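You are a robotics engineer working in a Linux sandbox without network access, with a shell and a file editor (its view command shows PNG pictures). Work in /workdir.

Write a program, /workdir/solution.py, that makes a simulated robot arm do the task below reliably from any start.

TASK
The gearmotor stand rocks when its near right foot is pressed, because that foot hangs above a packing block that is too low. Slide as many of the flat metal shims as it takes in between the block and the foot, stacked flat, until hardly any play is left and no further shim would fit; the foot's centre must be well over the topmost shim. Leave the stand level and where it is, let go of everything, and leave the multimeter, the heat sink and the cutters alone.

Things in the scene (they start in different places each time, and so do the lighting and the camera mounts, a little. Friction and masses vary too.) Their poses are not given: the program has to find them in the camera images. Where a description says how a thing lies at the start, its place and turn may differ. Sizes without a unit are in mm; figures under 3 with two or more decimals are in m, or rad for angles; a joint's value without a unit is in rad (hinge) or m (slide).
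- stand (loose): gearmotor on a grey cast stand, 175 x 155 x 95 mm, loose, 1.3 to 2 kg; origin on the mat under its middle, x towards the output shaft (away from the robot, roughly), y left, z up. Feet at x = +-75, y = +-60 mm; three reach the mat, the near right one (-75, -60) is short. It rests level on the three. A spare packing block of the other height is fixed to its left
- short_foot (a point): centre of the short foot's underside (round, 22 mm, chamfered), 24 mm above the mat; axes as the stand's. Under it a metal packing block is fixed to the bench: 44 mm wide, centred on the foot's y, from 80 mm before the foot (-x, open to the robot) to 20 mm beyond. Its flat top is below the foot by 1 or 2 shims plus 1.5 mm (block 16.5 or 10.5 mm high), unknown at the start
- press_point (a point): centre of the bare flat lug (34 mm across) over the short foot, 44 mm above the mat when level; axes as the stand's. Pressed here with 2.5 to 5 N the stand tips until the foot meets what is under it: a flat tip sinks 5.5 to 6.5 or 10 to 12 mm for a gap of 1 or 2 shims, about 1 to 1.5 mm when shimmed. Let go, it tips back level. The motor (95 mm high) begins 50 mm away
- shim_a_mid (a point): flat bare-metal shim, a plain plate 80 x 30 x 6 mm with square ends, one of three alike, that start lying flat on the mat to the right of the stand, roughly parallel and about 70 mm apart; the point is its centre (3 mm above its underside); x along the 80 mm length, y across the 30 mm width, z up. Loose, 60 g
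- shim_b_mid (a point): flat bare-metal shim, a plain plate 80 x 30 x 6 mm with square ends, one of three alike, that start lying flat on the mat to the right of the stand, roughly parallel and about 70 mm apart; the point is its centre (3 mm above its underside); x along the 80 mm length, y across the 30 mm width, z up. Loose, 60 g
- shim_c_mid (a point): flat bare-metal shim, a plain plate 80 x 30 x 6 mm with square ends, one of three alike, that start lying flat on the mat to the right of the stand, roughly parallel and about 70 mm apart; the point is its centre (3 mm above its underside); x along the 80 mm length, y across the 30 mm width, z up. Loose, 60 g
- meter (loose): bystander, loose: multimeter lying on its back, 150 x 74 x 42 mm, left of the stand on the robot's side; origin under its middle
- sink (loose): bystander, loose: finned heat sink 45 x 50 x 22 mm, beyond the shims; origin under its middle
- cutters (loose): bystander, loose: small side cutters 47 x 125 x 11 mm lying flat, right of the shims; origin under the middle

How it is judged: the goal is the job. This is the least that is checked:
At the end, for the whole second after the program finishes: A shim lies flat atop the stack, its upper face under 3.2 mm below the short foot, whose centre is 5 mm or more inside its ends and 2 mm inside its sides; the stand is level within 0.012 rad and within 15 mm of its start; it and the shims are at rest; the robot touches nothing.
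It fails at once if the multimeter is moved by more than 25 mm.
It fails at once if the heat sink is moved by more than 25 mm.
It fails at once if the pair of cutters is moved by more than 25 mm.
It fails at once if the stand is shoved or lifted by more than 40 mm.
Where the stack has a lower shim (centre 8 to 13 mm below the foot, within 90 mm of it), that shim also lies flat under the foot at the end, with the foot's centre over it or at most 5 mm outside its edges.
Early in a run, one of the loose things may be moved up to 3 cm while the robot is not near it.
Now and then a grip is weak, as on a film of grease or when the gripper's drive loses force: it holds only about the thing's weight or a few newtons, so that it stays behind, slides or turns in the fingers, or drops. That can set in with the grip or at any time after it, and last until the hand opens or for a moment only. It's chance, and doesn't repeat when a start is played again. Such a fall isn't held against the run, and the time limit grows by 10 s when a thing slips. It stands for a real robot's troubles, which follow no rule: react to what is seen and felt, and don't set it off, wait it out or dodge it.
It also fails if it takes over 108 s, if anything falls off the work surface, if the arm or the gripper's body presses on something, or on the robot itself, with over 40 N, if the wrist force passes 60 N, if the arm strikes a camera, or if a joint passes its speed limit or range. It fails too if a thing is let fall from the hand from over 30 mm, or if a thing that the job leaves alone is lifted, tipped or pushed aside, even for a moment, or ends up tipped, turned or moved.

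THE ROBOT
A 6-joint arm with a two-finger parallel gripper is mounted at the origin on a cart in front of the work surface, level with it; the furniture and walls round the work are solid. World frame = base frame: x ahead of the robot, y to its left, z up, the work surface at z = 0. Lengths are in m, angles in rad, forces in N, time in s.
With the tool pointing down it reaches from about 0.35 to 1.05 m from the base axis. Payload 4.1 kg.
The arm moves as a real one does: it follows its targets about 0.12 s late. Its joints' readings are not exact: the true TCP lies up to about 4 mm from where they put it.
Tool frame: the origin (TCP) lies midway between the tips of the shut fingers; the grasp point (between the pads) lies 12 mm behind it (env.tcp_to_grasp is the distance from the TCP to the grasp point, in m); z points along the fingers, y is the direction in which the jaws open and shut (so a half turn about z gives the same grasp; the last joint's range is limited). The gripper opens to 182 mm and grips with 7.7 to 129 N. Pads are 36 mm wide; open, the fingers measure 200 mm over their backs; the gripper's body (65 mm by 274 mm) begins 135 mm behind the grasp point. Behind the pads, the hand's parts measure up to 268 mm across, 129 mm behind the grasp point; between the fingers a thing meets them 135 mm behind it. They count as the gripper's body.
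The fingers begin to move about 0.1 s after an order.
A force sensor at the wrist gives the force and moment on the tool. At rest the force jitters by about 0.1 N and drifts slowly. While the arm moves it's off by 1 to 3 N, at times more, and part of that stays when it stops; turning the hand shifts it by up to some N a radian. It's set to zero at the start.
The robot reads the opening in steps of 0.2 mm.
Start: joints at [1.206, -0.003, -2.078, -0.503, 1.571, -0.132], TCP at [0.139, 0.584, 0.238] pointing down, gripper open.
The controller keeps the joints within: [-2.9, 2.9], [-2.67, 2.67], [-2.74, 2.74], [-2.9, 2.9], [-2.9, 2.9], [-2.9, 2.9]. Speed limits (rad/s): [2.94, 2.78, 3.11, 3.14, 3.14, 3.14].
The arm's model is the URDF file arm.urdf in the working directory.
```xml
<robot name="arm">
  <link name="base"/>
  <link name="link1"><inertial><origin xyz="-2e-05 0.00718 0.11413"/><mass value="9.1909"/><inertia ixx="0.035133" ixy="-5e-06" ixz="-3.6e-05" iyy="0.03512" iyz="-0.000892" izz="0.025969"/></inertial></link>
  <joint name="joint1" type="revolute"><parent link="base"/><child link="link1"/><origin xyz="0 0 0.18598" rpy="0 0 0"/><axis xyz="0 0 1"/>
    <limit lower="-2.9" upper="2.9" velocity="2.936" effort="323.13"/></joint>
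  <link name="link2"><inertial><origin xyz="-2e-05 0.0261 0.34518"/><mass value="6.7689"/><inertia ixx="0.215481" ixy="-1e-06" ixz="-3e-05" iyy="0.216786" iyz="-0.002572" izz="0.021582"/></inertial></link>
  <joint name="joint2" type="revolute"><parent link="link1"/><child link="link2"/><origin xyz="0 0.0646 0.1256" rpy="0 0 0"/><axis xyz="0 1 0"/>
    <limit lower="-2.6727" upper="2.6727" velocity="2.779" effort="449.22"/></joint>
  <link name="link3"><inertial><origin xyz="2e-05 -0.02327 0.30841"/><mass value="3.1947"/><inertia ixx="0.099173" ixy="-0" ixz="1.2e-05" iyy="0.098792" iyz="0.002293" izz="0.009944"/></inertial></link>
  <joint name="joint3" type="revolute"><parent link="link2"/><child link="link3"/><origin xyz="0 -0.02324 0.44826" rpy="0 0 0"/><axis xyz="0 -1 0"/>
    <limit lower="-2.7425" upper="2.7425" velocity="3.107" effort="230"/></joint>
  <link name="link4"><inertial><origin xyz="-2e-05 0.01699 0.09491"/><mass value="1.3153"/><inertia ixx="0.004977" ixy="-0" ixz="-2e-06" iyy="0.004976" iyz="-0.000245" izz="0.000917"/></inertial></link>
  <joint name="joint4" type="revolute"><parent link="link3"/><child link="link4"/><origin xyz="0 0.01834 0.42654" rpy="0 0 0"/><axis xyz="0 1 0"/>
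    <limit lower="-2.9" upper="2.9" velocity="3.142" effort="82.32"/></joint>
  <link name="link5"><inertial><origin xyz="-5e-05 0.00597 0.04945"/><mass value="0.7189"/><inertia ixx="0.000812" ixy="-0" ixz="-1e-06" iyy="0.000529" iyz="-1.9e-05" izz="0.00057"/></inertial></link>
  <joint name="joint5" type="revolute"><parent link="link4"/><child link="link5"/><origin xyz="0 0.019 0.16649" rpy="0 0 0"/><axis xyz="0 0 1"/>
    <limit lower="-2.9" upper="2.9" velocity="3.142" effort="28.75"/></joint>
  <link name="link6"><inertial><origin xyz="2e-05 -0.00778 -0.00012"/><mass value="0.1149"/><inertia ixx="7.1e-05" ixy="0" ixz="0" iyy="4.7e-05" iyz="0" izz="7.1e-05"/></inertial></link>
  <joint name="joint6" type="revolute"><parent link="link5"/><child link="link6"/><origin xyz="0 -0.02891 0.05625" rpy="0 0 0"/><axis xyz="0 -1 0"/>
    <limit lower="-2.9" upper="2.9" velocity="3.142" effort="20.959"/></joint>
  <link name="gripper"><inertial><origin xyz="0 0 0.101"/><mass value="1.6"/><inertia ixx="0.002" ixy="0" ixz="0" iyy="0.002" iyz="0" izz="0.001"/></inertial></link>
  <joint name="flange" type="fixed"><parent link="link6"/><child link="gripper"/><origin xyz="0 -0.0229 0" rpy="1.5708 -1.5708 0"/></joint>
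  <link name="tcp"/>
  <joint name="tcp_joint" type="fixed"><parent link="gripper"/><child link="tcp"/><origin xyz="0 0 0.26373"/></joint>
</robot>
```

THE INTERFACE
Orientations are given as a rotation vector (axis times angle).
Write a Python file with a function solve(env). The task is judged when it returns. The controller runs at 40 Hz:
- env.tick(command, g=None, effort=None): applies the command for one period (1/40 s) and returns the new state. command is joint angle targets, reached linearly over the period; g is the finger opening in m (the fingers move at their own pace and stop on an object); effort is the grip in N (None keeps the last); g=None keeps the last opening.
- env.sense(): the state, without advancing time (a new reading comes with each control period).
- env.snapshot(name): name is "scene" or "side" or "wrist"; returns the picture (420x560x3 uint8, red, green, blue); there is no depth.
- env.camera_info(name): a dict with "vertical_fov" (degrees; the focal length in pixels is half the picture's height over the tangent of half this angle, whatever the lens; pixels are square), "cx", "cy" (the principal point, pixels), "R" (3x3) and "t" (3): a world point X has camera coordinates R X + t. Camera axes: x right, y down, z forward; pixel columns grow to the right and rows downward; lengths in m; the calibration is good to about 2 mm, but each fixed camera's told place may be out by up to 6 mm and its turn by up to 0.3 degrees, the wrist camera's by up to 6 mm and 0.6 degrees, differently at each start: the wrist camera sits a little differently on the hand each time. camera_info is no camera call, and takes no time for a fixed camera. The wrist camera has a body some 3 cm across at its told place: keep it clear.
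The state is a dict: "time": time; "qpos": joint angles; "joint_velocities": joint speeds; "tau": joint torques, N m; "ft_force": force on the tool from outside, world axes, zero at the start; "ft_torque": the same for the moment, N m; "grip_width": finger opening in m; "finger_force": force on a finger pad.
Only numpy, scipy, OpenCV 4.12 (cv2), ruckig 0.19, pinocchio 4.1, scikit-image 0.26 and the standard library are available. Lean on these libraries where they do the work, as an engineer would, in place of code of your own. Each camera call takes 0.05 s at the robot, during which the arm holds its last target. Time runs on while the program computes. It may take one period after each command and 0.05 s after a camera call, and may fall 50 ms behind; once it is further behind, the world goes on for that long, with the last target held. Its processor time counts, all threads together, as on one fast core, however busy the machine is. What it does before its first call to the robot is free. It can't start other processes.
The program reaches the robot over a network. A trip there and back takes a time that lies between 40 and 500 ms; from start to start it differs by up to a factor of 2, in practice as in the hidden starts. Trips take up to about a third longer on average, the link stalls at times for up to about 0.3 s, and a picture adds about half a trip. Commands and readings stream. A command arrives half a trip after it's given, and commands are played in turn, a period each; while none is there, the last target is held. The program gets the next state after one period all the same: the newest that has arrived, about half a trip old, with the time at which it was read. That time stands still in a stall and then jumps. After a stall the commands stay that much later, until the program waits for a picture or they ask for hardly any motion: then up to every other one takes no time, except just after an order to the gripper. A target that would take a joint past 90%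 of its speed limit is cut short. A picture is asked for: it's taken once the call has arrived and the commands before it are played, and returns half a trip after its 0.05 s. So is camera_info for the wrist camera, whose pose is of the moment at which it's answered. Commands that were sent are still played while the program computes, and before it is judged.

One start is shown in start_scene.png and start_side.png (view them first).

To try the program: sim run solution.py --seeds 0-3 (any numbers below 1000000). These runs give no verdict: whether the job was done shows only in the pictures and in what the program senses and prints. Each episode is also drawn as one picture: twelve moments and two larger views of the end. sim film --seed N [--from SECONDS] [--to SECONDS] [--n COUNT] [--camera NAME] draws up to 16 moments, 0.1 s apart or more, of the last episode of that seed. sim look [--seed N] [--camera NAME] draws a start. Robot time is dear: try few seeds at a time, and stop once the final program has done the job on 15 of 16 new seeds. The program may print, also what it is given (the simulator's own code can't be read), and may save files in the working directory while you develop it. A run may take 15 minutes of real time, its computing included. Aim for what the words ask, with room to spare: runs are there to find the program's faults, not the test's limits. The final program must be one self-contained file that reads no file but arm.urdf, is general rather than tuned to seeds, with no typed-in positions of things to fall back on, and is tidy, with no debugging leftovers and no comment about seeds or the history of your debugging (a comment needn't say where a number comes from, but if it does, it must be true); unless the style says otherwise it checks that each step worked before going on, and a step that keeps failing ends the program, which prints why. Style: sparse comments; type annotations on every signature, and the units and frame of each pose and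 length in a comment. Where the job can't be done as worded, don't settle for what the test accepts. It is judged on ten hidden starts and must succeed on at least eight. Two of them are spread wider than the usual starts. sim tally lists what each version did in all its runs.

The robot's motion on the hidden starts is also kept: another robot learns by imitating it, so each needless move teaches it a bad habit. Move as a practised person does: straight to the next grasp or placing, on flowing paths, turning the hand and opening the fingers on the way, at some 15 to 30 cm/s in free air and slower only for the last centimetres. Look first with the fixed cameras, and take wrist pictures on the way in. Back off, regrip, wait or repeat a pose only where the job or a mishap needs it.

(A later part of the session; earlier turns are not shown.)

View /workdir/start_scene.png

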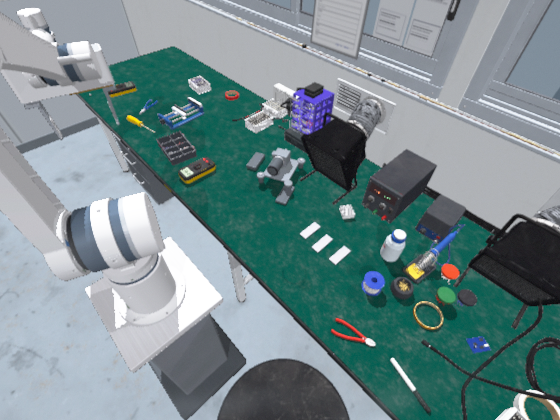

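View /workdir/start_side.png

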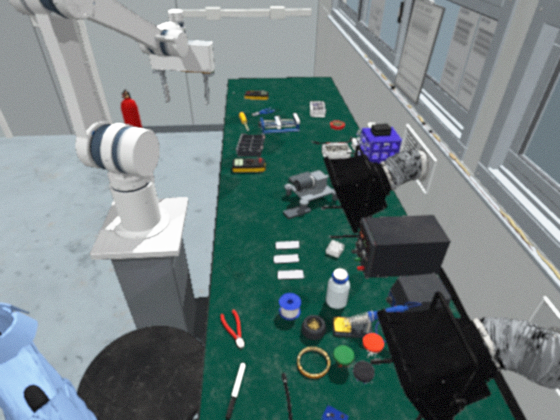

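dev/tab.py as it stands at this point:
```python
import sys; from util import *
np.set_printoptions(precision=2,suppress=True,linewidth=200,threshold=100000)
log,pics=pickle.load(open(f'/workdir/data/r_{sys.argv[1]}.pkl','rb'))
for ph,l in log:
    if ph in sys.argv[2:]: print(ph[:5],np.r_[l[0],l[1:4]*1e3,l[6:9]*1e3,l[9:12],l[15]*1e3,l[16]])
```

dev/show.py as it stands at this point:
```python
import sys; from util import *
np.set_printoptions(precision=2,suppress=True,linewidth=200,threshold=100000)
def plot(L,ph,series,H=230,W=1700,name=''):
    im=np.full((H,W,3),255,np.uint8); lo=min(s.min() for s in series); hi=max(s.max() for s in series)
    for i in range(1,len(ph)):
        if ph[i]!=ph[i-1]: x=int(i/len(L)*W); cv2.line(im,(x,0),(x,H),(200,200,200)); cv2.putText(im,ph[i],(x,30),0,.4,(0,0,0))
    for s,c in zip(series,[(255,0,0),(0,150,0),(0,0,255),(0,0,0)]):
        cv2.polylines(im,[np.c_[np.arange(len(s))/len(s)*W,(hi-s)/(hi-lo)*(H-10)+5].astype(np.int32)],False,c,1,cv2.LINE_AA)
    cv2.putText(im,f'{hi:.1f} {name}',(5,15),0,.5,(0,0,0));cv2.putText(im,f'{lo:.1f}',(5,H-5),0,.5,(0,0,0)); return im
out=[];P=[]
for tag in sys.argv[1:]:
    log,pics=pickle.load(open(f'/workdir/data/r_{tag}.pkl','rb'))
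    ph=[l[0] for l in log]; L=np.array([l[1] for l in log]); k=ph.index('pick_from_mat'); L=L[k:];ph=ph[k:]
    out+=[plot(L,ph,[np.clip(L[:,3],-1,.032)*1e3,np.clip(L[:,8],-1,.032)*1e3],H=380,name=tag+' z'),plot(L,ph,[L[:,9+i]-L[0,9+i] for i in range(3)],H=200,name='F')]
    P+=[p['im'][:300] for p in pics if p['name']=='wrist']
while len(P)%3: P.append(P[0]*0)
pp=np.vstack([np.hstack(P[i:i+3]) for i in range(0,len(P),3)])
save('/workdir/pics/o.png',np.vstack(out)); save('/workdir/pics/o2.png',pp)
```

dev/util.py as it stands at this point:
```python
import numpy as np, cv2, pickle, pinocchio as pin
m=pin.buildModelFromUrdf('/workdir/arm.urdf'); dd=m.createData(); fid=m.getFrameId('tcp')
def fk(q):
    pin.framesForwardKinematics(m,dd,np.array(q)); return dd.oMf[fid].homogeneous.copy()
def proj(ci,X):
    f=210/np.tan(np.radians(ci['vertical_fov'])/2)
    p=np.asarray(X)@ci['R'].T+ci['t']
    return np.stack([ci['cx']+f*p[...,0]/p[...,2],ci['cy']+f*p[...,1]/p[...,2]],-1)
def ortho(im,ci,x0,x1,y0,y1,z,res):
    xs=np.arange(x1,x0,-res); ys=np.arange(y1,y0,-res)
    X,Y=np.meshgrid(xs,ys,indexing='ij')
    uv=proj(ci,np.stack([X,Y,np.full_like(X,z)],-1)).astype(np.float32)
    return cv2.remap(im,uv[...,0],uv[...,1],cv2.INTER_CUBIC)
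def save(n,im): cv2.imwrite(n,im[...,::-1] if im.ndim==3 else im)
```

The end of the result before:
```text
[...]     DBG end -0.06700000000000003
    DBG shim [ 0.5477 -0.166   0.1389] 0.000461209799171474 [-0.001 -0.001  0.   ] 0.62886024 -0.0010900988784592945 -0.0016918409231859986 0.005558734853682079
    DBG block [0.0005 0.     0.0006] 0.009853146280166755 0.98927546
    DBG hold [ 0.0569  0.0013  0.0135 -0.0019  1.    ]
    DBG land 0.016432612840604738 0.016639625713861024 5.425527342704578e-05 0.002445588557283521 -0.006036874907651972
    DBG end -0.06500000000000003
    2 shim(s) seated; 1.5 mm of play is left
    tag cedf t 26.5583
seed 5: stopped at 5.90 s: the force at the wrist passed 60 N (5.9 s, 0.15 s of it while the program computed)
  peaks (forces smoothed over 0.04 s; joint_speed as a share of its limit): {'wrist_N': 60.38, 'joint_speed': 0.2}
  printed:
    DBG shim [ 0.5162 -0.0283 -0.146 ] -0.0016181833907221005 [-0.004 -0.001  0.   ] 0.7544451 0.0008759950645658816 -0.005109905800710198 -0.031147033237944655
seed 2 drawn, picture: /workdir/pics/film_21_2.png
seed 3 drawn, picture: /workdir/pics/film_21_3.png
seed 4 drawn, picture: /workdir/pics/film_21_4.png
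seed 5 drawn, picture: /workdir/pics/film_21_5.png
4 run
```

```bash
cd /workdir/dev; ls -t ../data | head -5; python tab.py cedf pick_from_mat | sed -n 28,85p; python tab.py 9c33 land slide | sed -n 45,150p; python show.py cedf
```

View /workdir/pics/o.png

```text
r_9c33.pkl
r_cedf.pkl
r_d401.pkl
r_eec1.pkl
e2.pkl
pick_ [  5.17 515.9  -95.91   6.94 512.67 -98.52  18.06   0.44   4.13  -0.69  45.94   0.  ]
pick_ [  5.19 515.9  -95.91   6.35 512.58 -98.5   16.37   0.09   3.9   -1.12  45.94   0.  ]
pick_ [  5.22 515.9  -95.91   5.86 512.49 -98.47  13.48   0.66   3.91  -1.23  45.94   0.  ]
pick_ [  5.25 515.9  -95.91   5.45 512.59 -98.5   11.77   0.52   3.84  -1.01  45.94   0.  ]
pick_ [  5.26 515.9  -95.91   5.1  512.68 -98.53  11.28   0.53   3.47  -0.62  45.94   0.  ]
pick_ [  5.29 515.9  -95.91   4.81 512.89 -98.61   9.52   0.35   3.91  -0.08  45.94   0.  ]
pick_ [  5.32 515.9  -95.91   4.57 513.11 -98.68   8.48   0.35   3.83  -0.13  45.94   0.  ]
pick_ [  5.33 515.9  -95.91   4.57 513.24 -98.71   7.87   0.55   3.61  -0.3   45.94   0.  ]
pick_ [  5.38 515.9  -95.91   4.57 513.58 -98.83   6.68  -0.07   4.15  -0.21  45.94   0.  ]
pick_ [  5.39 515.9  -95.91   4.57 513.7  -98.89   6.3    0.43   3.78   0.11  45.94   0.  ]
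pick_ [  5.42 515.9  -95.91   4.57 513.69 -98.89   5.75   0.47   4.2   -0.11  45.94   0.  ]
pick_ [  5.44 515.9  -95.91   4.57 513.49 -98.83   5.15   0.1    3.98  -0.07  45.94   0.  ]
pick_ [  5.47 515.9  -95.91   4.36 513.2  -98.73   4.52   0.39   3.5   -0.44  45.94   0.  ]
pick_ [  5.5  515.9  -95.91   4.2  513.09 -98.49   4.17   0.23   3.86  -0.17  45.94   0.  ]
pick_ [  5.52 515.9  -95.91   4.06 513.05 -98.35   3.97   0.25   3.79  -0.41  45.94   0.  ]
pick_ [  5.53 515.9  -95.91   3.94 513.04 -98.11   3.85   0.23   3.81  -0.5   45.94   0.  ]
pick_ [  5.58 515.9  -95.91   3.83 513.18 -97.59   3.69   0.49   3.89  -0.2   45.94   0.  ]
pick_ [  5.6  515.9  -95.91   3.73 513.29 -97.28   3.67   0.39   4.28  -0.1   45.94   0.  ]
pick_ [  5.62 515.9  -95.91   3.63 513.4  -97.09   3.73   0.29   4.1   -0.02  45.94   0.  ]
pick_ [  5.64 515.9  -95.91   3.53 513.56 -96.78   3.79   0.37   4.3    0.04  45.94   0.  ]
pick_ [  5.67 515.9  -95.91   3.43 513.7  -96.57   3.84   0.34   3.85   0.14  45.94   0.  ]
pick_ [  5.7  515.9  -95.91   3.33 513.8  -96.28   3.81   0.42   3.87   0.34  45.94   0.  ]
pick_ [  5.72 515.9  -95.91   3.23 513.94 -96.12   3.78   0.4    3.9    0.34  45.94   0.  ]
pick_ [  5.75 515.9  -95.91   3.13 513.99 -95.94   3.7    0.37   4.     0.11  45.94   0.  ]
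pick_ [  5.77 515.9  -95.91   3.03 513.99 -95.84   3.57   0.27   3.95   0.13  45.94   0.  ]
pick_ [  5.79 515.9  -95.91   2.93 513.98 -95.7    3.42   0.17   3.94   0.17  45.94   0.  ]
pick_ [  5.83 515.9  -95.91   2.83 513.89 -95.55   3.15   0.34   3.84   0.03  45.94   0.  ]
pick_ [  5.85 515.9  -95.91   2.73 513.88 -95.43   2.95   0.07   3.97   0.02  45.94   0.  ]
pick_ [  5.87 515.9  -95.91   2.63 513.85 -95.37   2.85   0.36   3.79  -0.2   45.94   0.  ]
pick_ [  5.9  515.9  -95.91   2.53 513.85 -95.3    2.63   0.23   3.77   0.1   45.94   0.  ]
pick_ [  5.92 515.9  -95.91   2.43 513.81 -95.24   2.48   0.15   3.82  -0.14  45.94   0.04]
pick_ [  5.94 515.9  -95.91   2.33 513.79 -95.26   2.37  -2.23   4.07   5.62  45.94   2.69]
pick_ [  5.97 515.9  -95.91   3.45 513.9  -95.29   2.32  -7.45   5.37  12.7   45.94   6.43]
pick_ [  5.99 515.9  -95.91   3.45 513.87 -95.27   2.25 -12.3    6.71  19.62  45.94   9.8 ]
pick_ [  6.02 515.9  -95.91   3.45 513.98 -95.32   2.29 -15.88   7.82  24.56  45.94  12.3 ]
pick_ [  6.04 515.9  -95.91   3.45 513.98 -95.33   2.26 -18.48   8.38  27.67  45.94  13.85]
pick_ [  6.07 515.9  -95.91   3.45 513.99 -95.34   2.23 -21.46   9.12  31.01  45.94  15.57]
pick_ [  6.09 515.9  -95.91   3.45 514.03 -95.37   2.23 -24.03   9.92  34.59  45.94  17.32]
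pick_ [  6.12 515.9  -95.91   3.45 514.04 -95.39   2.23 -24.65   9.69  35.43  45.94  17.76]
pick_ [  6.14 515.9  -95.91   3.45 514.03 -95.35   2.22 -24.72   9.64  35.48  45.94  17.86]
pick_ [  6.17 515.9  -95.91   3.45 514.1  -95.38   2.3  -17.7    6.87  23.17  45.94  11.43]
pick_ [  6.19 515.9  -95.91   3.45 514.2  -95.33   2.37  -2.47   3.17   4.35  45.94   2.03]
pick_ [  6.22 515.9  -95.91   3.45 514.3  -95.31   2.52   0.35   4.05   0.33  45.94   0.07]
pick_ [  6.24 515.9  -95.91   3.45 514.31 -95.32   2.51   0.43   3.86  -0.    45.94   0.01]
pick_ [  6.28 515.9  -95.91   3.45 514.33 -95.32   2.54   0.37   3.87   0.28  45.94   0.01]
pick_ [  6.29 515.9  -95.91   3.45 514.26 -95.35   2.48   0.18   3.86   0.04  45.94   0.02]
pick_ [  6.33 515.9  -95.91   3.45 514.26 -95.33   2.48   0.38   3.83   0.05  45.94   0.01]
pick_ [  6.34 515.9  -95.91   3.45 514.29 -95.33   2.5    0.25   3.86   0.06  45.94   0.03]
pick_ [  6.37 515.9  -95.91   3.45 514.3  -95.33   2.52   0.08   3.91   0.25  45.94   0.02]
pick_ [  6.4  515.9  -95.91   3.45 514.33 -95.32   2.54   0.83   3.6    0.86  45.94   0.09]
pick_ [  6.42 515.9  -95.91   3.45 514.23 -95.3    2.46   2.18   3.1    2.38  45.94   1.51]
pick_ [  6.45 515.9  -95.91   3.45 514.19 -95.3    2.42   2.93   3.22   3.56  45.94   1.85]
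pick_ [  6.47 515.9  -95.91   3.45 514.12 -95.37   2.4   -0.04  -0.19   3.84  44.2    2.15]
pick_ [  6.49 515.9  -95.91   3.45 514.15 -95.36   2.41   0.95   1.61   3.74  41.93   1.74]
pick_ [  6.53 515.9  -95.91   3.45 514.15 -95.32   2.41   1.03   1.49   3.91  35.84   1.76]
pick_ [  6.54 515.9  -95.91   3.45 514.04 -95.38   2.34   0.34  -2.19   6.12  32.36   3.05]
pick_ [  6.57 515.9  -95.91   3.45 514.02 -95.34   2.32   0.69  -0.92   7.94  29.41  80.63]
pick_ [  6.6  515.9  -95.91   3.45 514.   -95.35   2.31   0.8   -0.61   8.65  29.23  80.82]
land [  9.97 557.72  62.14  16.84 558.87  62.61  19.52   0.59  -1.49  -0.77  29.06  79.98]
land [ 10.   557.72  62.14  16.84 559.2   62.59  19.11   0.5   -1.47  -0.8   29.06  79.98]
land [ 10.03 557.72  62.14  16.84 559.4   62.6   18.68   0.53  -1.34  -0.72  29.06  79.98]
land [ 10.05 557.72  62.14  16.84 559.44  62.62  18.23   0.53  -1.2   -0.99  29.06  79.98]
land [ 10.07 557.72  62.14  16.84 559.33  62.59  17.91   0.62  -1.13  -1.02  29.06  79.98]
land [ 10.09 557.72  62.14  16.84 559.22  62.62  17.53   0.18  -1.25  -1.24  29.06  79.98]
land [ 10.12 557.78  62.15  16.64 559.16  62.64  17.26   0.24  -1.28  -1.19  29.06  79.98]
land [ 10.13 557.81  62.16  16.47 559.19  62.64  17.26   0.04  -1.42  -0.96  29.06  79.98]
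land [ 10.18 557.83  62.16  16.34 559.19  62.62  17.2    0.14  -1.38  -0.87  29.06  79.98]
land [ 10.2  557.83  62.16  16.22 559.29  62.61  17.25   0.27  -1.53  -0.56  29.06  79.98]
land [ 10.22 557.83  62.16  16.22 559.27  62.6   17.25   0.24  -1.53  -0.77  29.06  79.98]
land [ 10.25 557.83  62.16  16.22 559.31  62.61  17.27   0.17  -1.47  -0.94  29.06  79.98]
land [ 10.28 557.83  62.16  16.22 559.29  62.61  17.26   0.37  -1.49  -0.88  29.06  79.98]
land [ 10.3  557.83  62.16  16.22 559.32  62.6   17.27   0.23  -1.57  -0.76  29.06  79.98]
land [ 10.32 557.83  62.16  16.22 559.33  62.59  17.29   0.04  -1.41  -0.91  29.06  79.98]
land [ 10.35 557.83  62.16  16.22 559.38  62.6   17.31   0.15  -1.55  -0.9   29.06  79.98]
land [ 10.37 557.83  62.16  16.22 559.45  62.6   17.36  -0.04  -1.36  -1.06  29.06  79.98]
land [ 10.39 557.83  62.16  16.22 559.46  62.59  17.36   0.18  -1.34  -0.83  29.06  79.98]
land [ 10.43 557.83  62.16  16.22 559.65  62.6   17.5    0.09  -1.61  -0.89  29.06  79.98]
land [ 10.45 557.83  62.16  16.22 559.75  62.57  17.57   0.14  -1.48  -0.85  29.06  79.98]
land [ 10.47 557.83  62.16  16.22 559.74  62.6   17.55   0.09  -1.37  -0.85  29.06  79.98]
land [ 10.5  557.83  62.16  16.22 559.8   62.61  17.58   0.08  -1.41  -0.51  29.06  79.98]
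land [ 10.52 557.83  62.16  16.22 559.8   62.61  17.6    0.08  -1.57  -0.75  29.06  79.98]
land [ 10.55 557.83  62.16  16.22 559.85  62.63  17.62   0.09  -1.42  -0.84  29.06  79.98]
land [ 10.57 557.83  62.16  16.22 559.89  62.61  17.64   0.1   -1.31  -0.91  29.06  79.98]
land [ 10.59 557.83  62.16  16.22 559.81  62.6   17.6    0.06  -1.32  -0.87  29.06  79.98]
land [ 10.62 557.83  62.16  16.22 559.85  62.57  17.63   0.15  -1.35  -1.03  29.06  79.98]
land [ 10.64 557.83  62.16  16.22 559.87  62.59  17.65   0.    -1.47  -0.89  29.06  79.98]
land [ 10.68 557.83  62.16  16.22 559.88  62.61  17.63   0.12  -1.41  -0.79  29.06  79.98]
land [ 10.69 557.83  62.16  16.22 559.85  62.56  17.61   0.15  -1.45  -0.72  29.06  79.98]
land [ 10.72 557.83  62.16  16.22 559.88  62.61  17.63   0.16  -1.62  -0.95  29.06  79.98]
land [ 10.75 557.83  62.16  16.22 559.85  62.59  17.63   0.15  -1.47  -0.9   29.06  79.98]
land [ 10.78 557.83  62.16  16.22 559.84  62.57  17.6    0.02  -1.37  -0.61  29.06  79.98]
land [ 10.8  557.83  62.16  16.22 559.83  62.59  17.54   0.04  -1.33  -0.75  29.06  79.98]
land [ 10.81 557.83  62.16  16.22 559.76  62.59  17.46  -0.12  -1.32  -0.89  29.06  79.98]
land [ 10.85 557.83  62.16  16.22 559.7   62.58  17.32   0.3   -1.35  -0.99  29.06  79.98]
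land [ 10.88 557.83  62.16  16.22 559.65  62.61  17.22   0.17  -1.48  -0.84  29.06  79.98]
land [ 10.9  557.83  62.16  16.22 559.56  62.63  17.1    0.07  -1.57  -1.01  29.06  79.98]
land [ 10.92 557.84  62.16  16.12 559.57  62.63  17.09  -0.04  -1.56  -0.83  29.06  79.98]
land [ 10.94 557.84  62.16  16.12 559.54  62.61  17.05   0.25  -1.55  -0.73  29.06  79.98]
land [ 10.97 557.84  62.16  16.12 559.53  62.61  17.     0.26  -1.48  -0.8   29.06  79.98]
land [ 10.99 557.84  62.16  16.02 559.52  62.61  16.99   0.19  -1.36  -0.88  29.06  79.98]
land [ 11.02 557.84  62.16  16.02 559.52  62.62  16.97   0.17  -1.35  -0.76  29.06  79.98]
land [ 11.04 557.84  62.16  16.02 559.51  62.61  16.98   0.14  -1.39  -0.72  29.06  79.98]
land [ 11.07 557.84  62.16  16.02 559.52  62.58  16.98   0.16  -1.4   -0.84  29.06  79.98]
land [ 11.08 557.84  62.16  16.02 559.5   62.6   16.98   0.33  -1.29  -0.86  29.06  79.98]
land [ 11.08 557.84  62.16  16.02 559.5   62.6   16.98   0.33  -1.29  -0.86  29.06  79.98]
land [ 11.08 557.84  62.16  16.02 559.5   62.6   16.98   0.33  -1.29  -0.86  29.06  79.98]
land [ 11.18 557.84  62.16  16.02 559.49  62.59  16.96   0.11  -1.42  -0.83  29.06  79.98]
land [ 11.19 557.84  62.16  16.02 559.53  62.59  16.98   0.21  -1.17  -0.63  29.06  79.98]
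land [ 11.22 557.84  62.16  16.02 559.52  62.61  16.98   0.09  -1.39  -0.99  29.06  79.98]
land [ 11.24 557.84  62.16  16.02 559.49  62.61  16.95   0.2   -1.38  -0.71  29.06  79.98]
land [ 11.28 557.84  62.16  16.02 559.53  62.61  16.99   0.13  -1.37  -0.71  29.06  79.98]
land [ 11.3  557.84  62.16  16.02 559.42  62.62  16.94   0.66  -1.59  -0.39  29.06  79.98]
land [ 11.32 557.84  62.16  16.02 559.15  62.65  16.8    0.12  -1.39  -1.14  29.06  79.98]
land [ 11.35 557.84  62.16  15.92 558.83  62.64  16.62   0.3   -1.15  -0.63  29.06  79.98]
land [ 11.38 557.84  62.16  15.82 558.54  62.64  16.46   0.15  -1.19  -0.86  29.06  79.98]
land [ 11.4  557.84  62.16  15.72 558.21  62.67  16.31   0.22  -1.26  -0.99  29.06  79.98]
land [ 11.42 557.84  62.16  15.62 558.08  62.65  16.23   0.12  -1.52  -0.93  29.06  79.98]
land [ 11.45 557.84  62.16  15.52 557.86  62.65  16.1   -0.05  -1.14  -0.89  29.06  79.98]
land [ 11.46 557.84  62.16  15.42 557.81  62.67  16.08   0.01  -1.51  -1.04  29.06  79.98]
land [ 11.48 557.84  62.16  15.32 557.74  62.63  16.04  -0.11  -1.44  -0.99  29.06  79.98]
land [ 11.53 557.84  62.16  15.22 557.91  62.67  16.18   0.37  -1.37  -0.73  29.06  79.98]
land [ 11.55 557.84  62.16  15.22 558.06  62.65  16.27   0.17  -1.47  -0.65  29.06  79.98]
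land [ 11.57 557.84  62.16  15.22 558.1   62.65  16.27   0.26  -1.3   -0.43  29.06  79.98]
land [ 11.59 557.84  62.16  15.22 558.09  62.66  16.2    0.22  -1.45  -0.8   29.06  79.98]
land [ 11.62 557.84  62.16  15.22 557.94  62.63  16.     0.31  -1.5   -0.65  29.06  79.98]
land [ 11.65 557.84  62.16  15.12 557.79  62.64  15.75   0.3   -1.49  -0.85  29.06  79.98]
land [ 11.68 557.84  62.16  15.02 557.58  62.69  15.51   0.12  -1.59  -0.88  29.06  79.98]
land [ 11.69 557.84  62.16  14.92 557.46  62.65  15.37   0.24  -1.25  -0.96  29.06  79.98]
land [ 11.72 557.84  62.16  14.82 557.31  62.66  15.16   0.12  -1.2   -0.99  29.06  79.98]
land [ 11.74 557.84  62.16  14.72 557.16  62.67  14.96   0.19  -1.2   -1.05  29.06  79.98]
land [ 11.78 557.84  62.16  14.62 557.    62.69  14.73   0.1   -1.49  -1.03  29.06  79.98]
land [ 11.79 557.84  62.16  14.52 556.98  62.65  14.67   0.05  -1.49  -1.    29.06  79.98]
land [ 11.82 557.84  62.16  14.42 556.92  62.66  14.56   0.18  -1.47  -1.07  29.06  79.98]
land [ 11.84 557.84  62.16  14.32 556.96  62.7   14.59   0.16  -1.35  -1.15  29.06  79.98]
land [ 11.88 557.84  62.16  14.22 556.95  62.67  14.57   0.16  -1.51  -0.87  29.06  79.98]
land [ 11.9  557.84  62.16  14.12 556.99  62.7   14.55   0.18  -1.58  -0.94  29.06  79.98]
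land [ 11.93 557.84  62.16  14.02 557.05  62.63  14.54   0.33  -1.44  -0.89  29.06  79.98]
land [ 11.94 557.84  62.16  13.92 557.07  62.69  14.54   0.09  -1.34  -0.82  29.06  79.98]
land [ 11.97 557.84  62.16  13.82 557.09  62.67  14.5    0.23  -1.52  -0.9   29.06  79.98]
land [ 12.   557.84  62.16  13.72 557.15  62.67  14.44   0.39  -1.34  -0.82  29.06  79.98]
land [ 12.02 557.84  62.16  13.62 557.14  62.7   14.38   0.17  -1.46  -0.87  29.06  79.98]
land [ 12.04 557.84  62.16  13.52 557.15  62.68  14.3    0.16  -1.41  -0.97  29.06  79.98]
land [ 12.07 557.84  62.16  13.42 557.15  62.68  14.16   0.27  -1.61  -1.    29.06  79.98]
land [ 12.1  557.84  62.16  13.32 557.14  62.65  14.05   0.1   -1.59  -0.72  29.06  79.98]
land [ 12.12 557.84  62.16  13.22 557.14  62.65  13.97   0.25  -1.32  -0.79  29.06  79.98]
land [ 12.14 557.84  62.16  13.12 557.18  62.64  13.9    0.28  -1.42  -0.87  29.06  79.98]
land [ 12.18 557.84  62.16  13.02 557.16  62.67  13.77   0.4   -1.35  -0.72  29.06  79.98]
land [ 12.19 557.84  62.16  12.92 557.15  62.66  13.68  -2.91  -1.31   4.73  29.06  79.99]
land [ 12.22 557.84  62.16  14.76 557.29  62.64  13.69  -7.27  -1.34  10.94  29.06  80.  ]
land [ 12.25 557.84  62.16  14.76 557.27  62.67  13.63  -7.12  -1.55  13.89  29.06  80.  ]
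land [ 12.28 557.84  62.16  14.76 557.28  62.65  13.64  -7.05  -1.44  14.99  29.06  80.  ]
land [ 12.3  557.84  62.16  14.76 557.3   62.65  13.63  -7.45  -1.49  16.2   29.06  80.  ]
land [ 12.32 557.84  62.16  14.76 557.28  62.67  13.59  -8.62  -1.56  18.46  29.06  80.  ]
land [ 12.35 557.84  62.16  14.76 557.27  62.68  13.57 -10.81  -1.48  21.72  29.06  80.01]
land [ 12.38 557.84  62.16  14.76 557.29  62.64  13.55 -13.43  -1.57  25.2   29.06  80.01]
land [ 12.4  557.84  62.16  14.76 557.34  62.65  13.57 -13.95  -1.65  27.58  29.06  80.01]
land [ 12.43 557.84  62.16  14.76 557.31  62.67  13.56 -13.67  -1.78  26.44  29.06  80.01]
land [ 12.45 557.84  62.16  14.76 557.29  62.66  13.56  -9.17  -1.59  14.3   29.06  80.  ]
land [ 12.47 557.84  62.16  14.76 557.4   62.66  13.76   0.43  -1.62  -1.57  29.06  79.98]
slide [ 12.5  557.84  62.16  14.76 557.61  62.65  14.08   0.75  -1.14  -0.38  29.06  79.98]
slide [ 12.52 557.86  62.17  14.76 557.61  62.67  14.16   0.49  -1.72  -0.34  29.06  79.98]
slide [ 12.54 557.91  62.18  14.76 557.37  62.65  14.09   0.46  -1.17  -0.48  29.06  79.98]
slide [ 12.57 558.    62.2   14.76 556.99  62.67  13.89   0.37  -1.46  -0.81  29.06  79.98]
slide [ 12.6  558.16  62.23  14.75 556.71  62.68  13.7    2.08  -1.25   1.69  29.06  79.99]
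```

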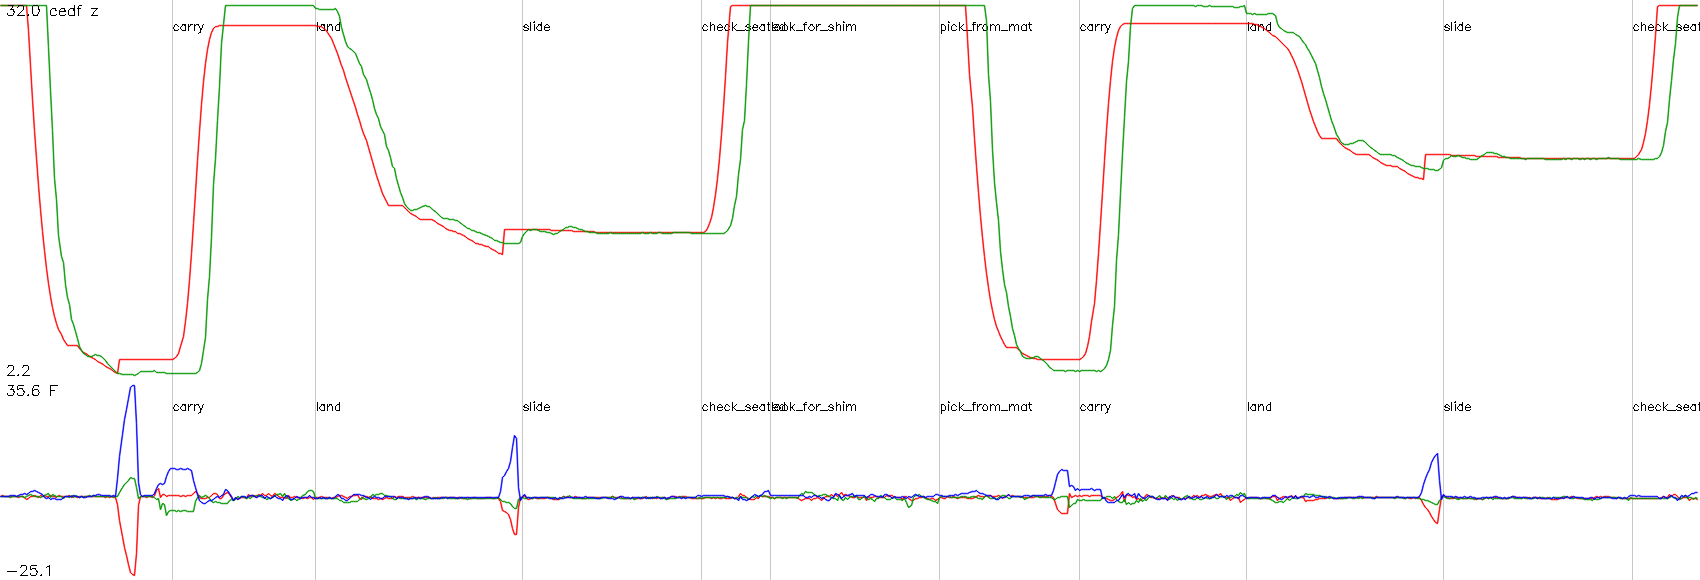

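```bash
cd /workdir/dev; cat > id.py <<'E'
from util import *
from scipy.signal import savgol_filter as sg
np.set_printoptions(precision=2,suppress=True,linewidth=200)
for tag in ['d401','eec1','cedf','9c33']:
    log,_=pickle.load(open(f'/workdir/data/r_{tag}.pkl','rb')); L=np.array([l[1] for l in log])
    t,i=np.unique(L[:,0],return_index=True); L=L[i]; T=np.arange(t[0],t[-1],.025)
    f=lambda A:np.column_stack([np.interp(T,t,a) for a in A.T])
    q=f(L[:,17:23]); tau=f(L[:,29:35]); Fz=f(L[:,11:12])[:,0]
    gap=np.interp(T,t[1:],np.diff(t)); bad=np.convolve((gap>.06)|(abs(Fz)>3),np.ones(9),'same')>0
    v=sg(q,7,3,deriv=1,delta=.025,axis=0); a=sg(q,9,3,deriv=2,delta=.025,axis=0)
    G=np.array([pin.computeGeneralizedGravity(m,dd,x).copy() for x in q]); R=np.array([pin.rnea(m,dd,x,y,z).copy() for x,y,z in zip(q,v,a)])
    r=sg(tau,5,2,axis=0)-R
    for j in range(4):
        s=(abs(v[:,j])>.01)&~bad
        X=np.c_[np.sign(v[:,j]),v[:,j],a[:,j],np.ones(len(v)),v[:,j]*abs(v[:,j])][s]; c=np.linalg.lstsq(X,r[s,j],rcond=None)[0]
        print(tag,j,c,'rms',np.std(X@c-r[s,j]).round(2),'vmax',abs(v[:,j]).max().round(2))
print(np.diag(pin.crba(m,dd,q[-1])))
def ik(x,z):
    q=np.array([-.1,.4,-2.5,-1.3,1.571,-.1])
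    for i in range(30):
        T=fk(q); e=np.r_[np.array([x,0,z])-T[:3,3],pin.log3(np.diag([1.,-1,-1])@T[:3,:3].T)]; J=pin.computeFrameJacobian(m,dd,q,fid,pin.LOCAL_WORLD_ALIGNED); q+=np.linalg.solve(J,e)
    return J
for x in (.41,.5,.6,.68):
  for z in (.005,.04):
    J=ik(x,z); Ji=np.linalg.inv(J); C=J[[0,2]][:,1:4]@np.diag(1/np.array([4800,1800,1000]))@J[[0,2]][:,1:4].T
    print(x,z,'fwd',Ji[1:4,0],'down',-Ji[1:4,2],'soft ratio %.2f'%(C[0,1]/C[1,1]),'k %.1f'%(1e-3/C[1,1]),np.linalg.inv(C)[1]/1e3)
E
python id.py
```

```text
d401 0 [ 29.83  40.88  11.19  -0.06 -13.99] rms 0.82 vmax 0.54
d401 1 [24.22 28.43 20.02 -0.58  9.21] rms 0.94 vmax 0.41
d401 2 [18.01 14.87  8.95 -0.04 31.83] rms 0.94 vmax 0.15
d401 3 [ 5.77  1.41  0.43 -0.09  1.59] rms 0.14 vmax 0.37
eec1 0 [ 29.71  39.15  11.47  -0.16 -10.08] rms 1.25 vmax 0.56
eec1 1 [23.68 34.52 19.37 -0.5  -6.47] rms 1.37 vmax 0.46
eec1 2 [ 17.92  24.17   7.76  -0.21 -45.28] rms 0.84 vmax 0.22
eec1 3 [ 5.73  1.78  0.45 -0.1   0.6 ] rms 0.15 vmax 0.42
cedf 0 [ 29.98  40.35  11.13  -0.24 -13.67] rms 0.99 vmax 0.56
cedf 1 [24.08 30.69 20.14 -0.45  1.78] rms 1.02 vmax 0.45
cedf 2 [18.1  13.42  8.93  0.06 30.72] rms 0.7 vmax 0.19
cedf 3 [ 5.77  1.38  0.44 -0.1   1.44] rms 0.12 vmax 0.36
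9c33 0 [29.82 35.9  11.44 -0.   -4.11] rms 0.63 vmax 0.51
9c33 1 [ 23.61  41.6   20.27  -0.27 -24.59] rms 1.71 vmax 0.39
9c33 2 [  17.89   28.73    9.84    0.02 -104.1 ] rms 1.2 vmax 0.14
9c33 3 [ 5.85  1.29  0.48 -0.08  1.  ] rms 0.2 vmax 0.46
[1.55 2.46 1.67 0.18 0.04 0.  ]
0.41 0.005 fwd [0.78 2.39 1.62] down [ 5.53 -0.12 -5.65] soft ratio 1.63 k 7.9 [-23.78  46.61]
0.41 0.04 fwd [1.83 2.33 0.5 ] down [ 5.13 -0.56 -5.69] soft ratio 1.49 k 6.4 [-38.84  64.28]
0.5 0.005 fwd [1.03 2.44 1.41] down [ 3.66 -0.08 -3.74] soft ratio 1.44 k 6.1 [-22.18  37.98]
0.5 0.04 fwd [1.49 2.41 0.92] down [ 3.45 -0.39 -3.84] soft ratio 1.34 k 5.4 [-27.08  41.78]
0.6 0.005 fwd [1.17 2.55 1.39] down [ 2.66 -0.06 -2.72] soft ratio 1.24 k 4.8 [-18.9   28.32]
0.6 0.04 fwd [1.41 2.54 1.13] down [ 2.52 -0.3  -2.82] soft ratio 1.18 k 4.4 [-20.11  28.1 ]
0.68 0.005 fwd [1.27 2.69 1.43] down [ 2.18 -0.05 -2.24] soft ratio 1.11 k 4.0 [-16.49  22.29]
0.68 0.04 fwd [1.43 2.68 1.25] down [ 2.07 -0.26 -2.33] soft ratio 1.05 k 3.8 [-16.58  21.25]
```

```bash
cd /workdir/dev; cat > id2.py <<'E'
from util import *
np.set_printoptions(precision=3,suppress=True,linewidth=200)
L=pickle.load(open('/workdir/data/e2.pkl','rb'))
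t=L[:,1]; qc=L[:,8:14]; q=L[:,14:20]; tau=L[:,20:26]
G=np.array([pin.computeGeneralizedGravity(m,dd,x).copy() for x in q]); r=tau-G
print((t-np.arange(len(t))/40)[::40])
FC=[29.8,24,18,5.8];B=[36,31,18,2];M=[15,22.5,10.7,.63]
K0=[4500,4800,1800,1000]
N=420; h=.0025; rng=np.random.default_rng(0); tc=np.arange(len(t))/40
for j in range(4):
    mu=np.array([np.log(K0[j]),np.log(4.4),np.log(.08 if j<3 else .025),.2,np.log(.05),.5,.2,0.0]); sd=np.array([.4,.3,.6,.04,.7,.4,.15,.4])
    for it in range(14):
        P=mu+sd*rng.standard_normal((300,8)); kp=np.exp(P[:,0]); ki=kp*np.exp(P[:,1]); kd=np.minimum(kp*np.exp(P[:,2]),M[j]/h*.8); D=P[:,3]; T=np.exp(P[:,4])+h; ff=P[:,5]; st=np.maximum(P[:,6],0); af=P[:,7]
        x=np.full(300,q[0,j]); ref=x.copy(); v=0*x; I=0*x; X=[];U=[]; vr0=0*x
        for n in range(int(N/40/h)):
            u=np.interp(n*h-D,tc,qc[:,j]); vr=(u-ref)/T; ref=ref+vr*h; e=ref-x; I+=e*h
            f=kp*e+ki*I+kd*(ff*vr-v)+af*M[j]*(vr-vr0)/h; vr0=vr
            fc=FC[j]*(1+st*np.exp(-(v/.005)**2)); w=v+h*(f-B[j]*v)/M[j]; v=np.sign(w)*np.maximum(abs(w)-h*fc/M[j],0); x=x+h*v; X.append(x);U.append(f)
        k=np.clip((t[:N-20]/h).astype(int),0,len(X)-1); X=np.array(X)[k]; U=np.array(U)[k]
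        ex=np.abs(X-q[:N-20,j,None]).mean(0); eu=np.abs(U-r[:N-20,j,None])[20:].mean(0); c=np.nan_to_num(ex+eu/K0[j],nan=9)
        b=np.argsort(c)[:25]; mu=P[b].mean(0); sd=.5*sd+.6*P[b].std(0)
    i=b[0]; print(j,'kp %.0f ki/kp %.2f kd %.0f D %.3f T %.3f vff %.2f st %.2f aff %.2f'%(kp[i],ki[i]/kp[i],kd[i],D[i],T[i],ff[i],st[i],af[i]),ex[i]*1e3,eu[i])
E
time python id2.py
```

```text
[ 0.    -0.058 -0.058 -0.058 -0.058 -0.058 -0.058 -0.058 -0.075 -0.067 -0.058 -0.067 -0.058 -0.058 -0.058 -0.058 -0.058 -0.075 -0.058 -0.058 -0.058 -0.067 -0.058]
0 kp 7154 ki/kp 4.27 kd 587 D 0.243 T 0.039 vff 1.03 st 0.00 aff -0.05 1.1554349041382908 2.202936804592813
1 kp 8612 ki/kp 3.66 kd 696 D 0.197 T 0.067 vff 0.95 st 0.00 aff 0.34 2.140844838861644 1.7996208356777532
2 kp 4680 ki/kp 3.23 kd 195 D 0.190 T 0.086 vff 0.96 st 0.00 aff 0.74 1.209151698692953 0.9336437176078288
3 kp 923 ki/kp 3.88 kd 20 D 0.190 T 0.054 vff 1.21 st 0.00 aff 1.94 0.6453897556902035 0.2634347597746431

real	0m12.972s
user	0m13.128s
sys	0m0.088s
```

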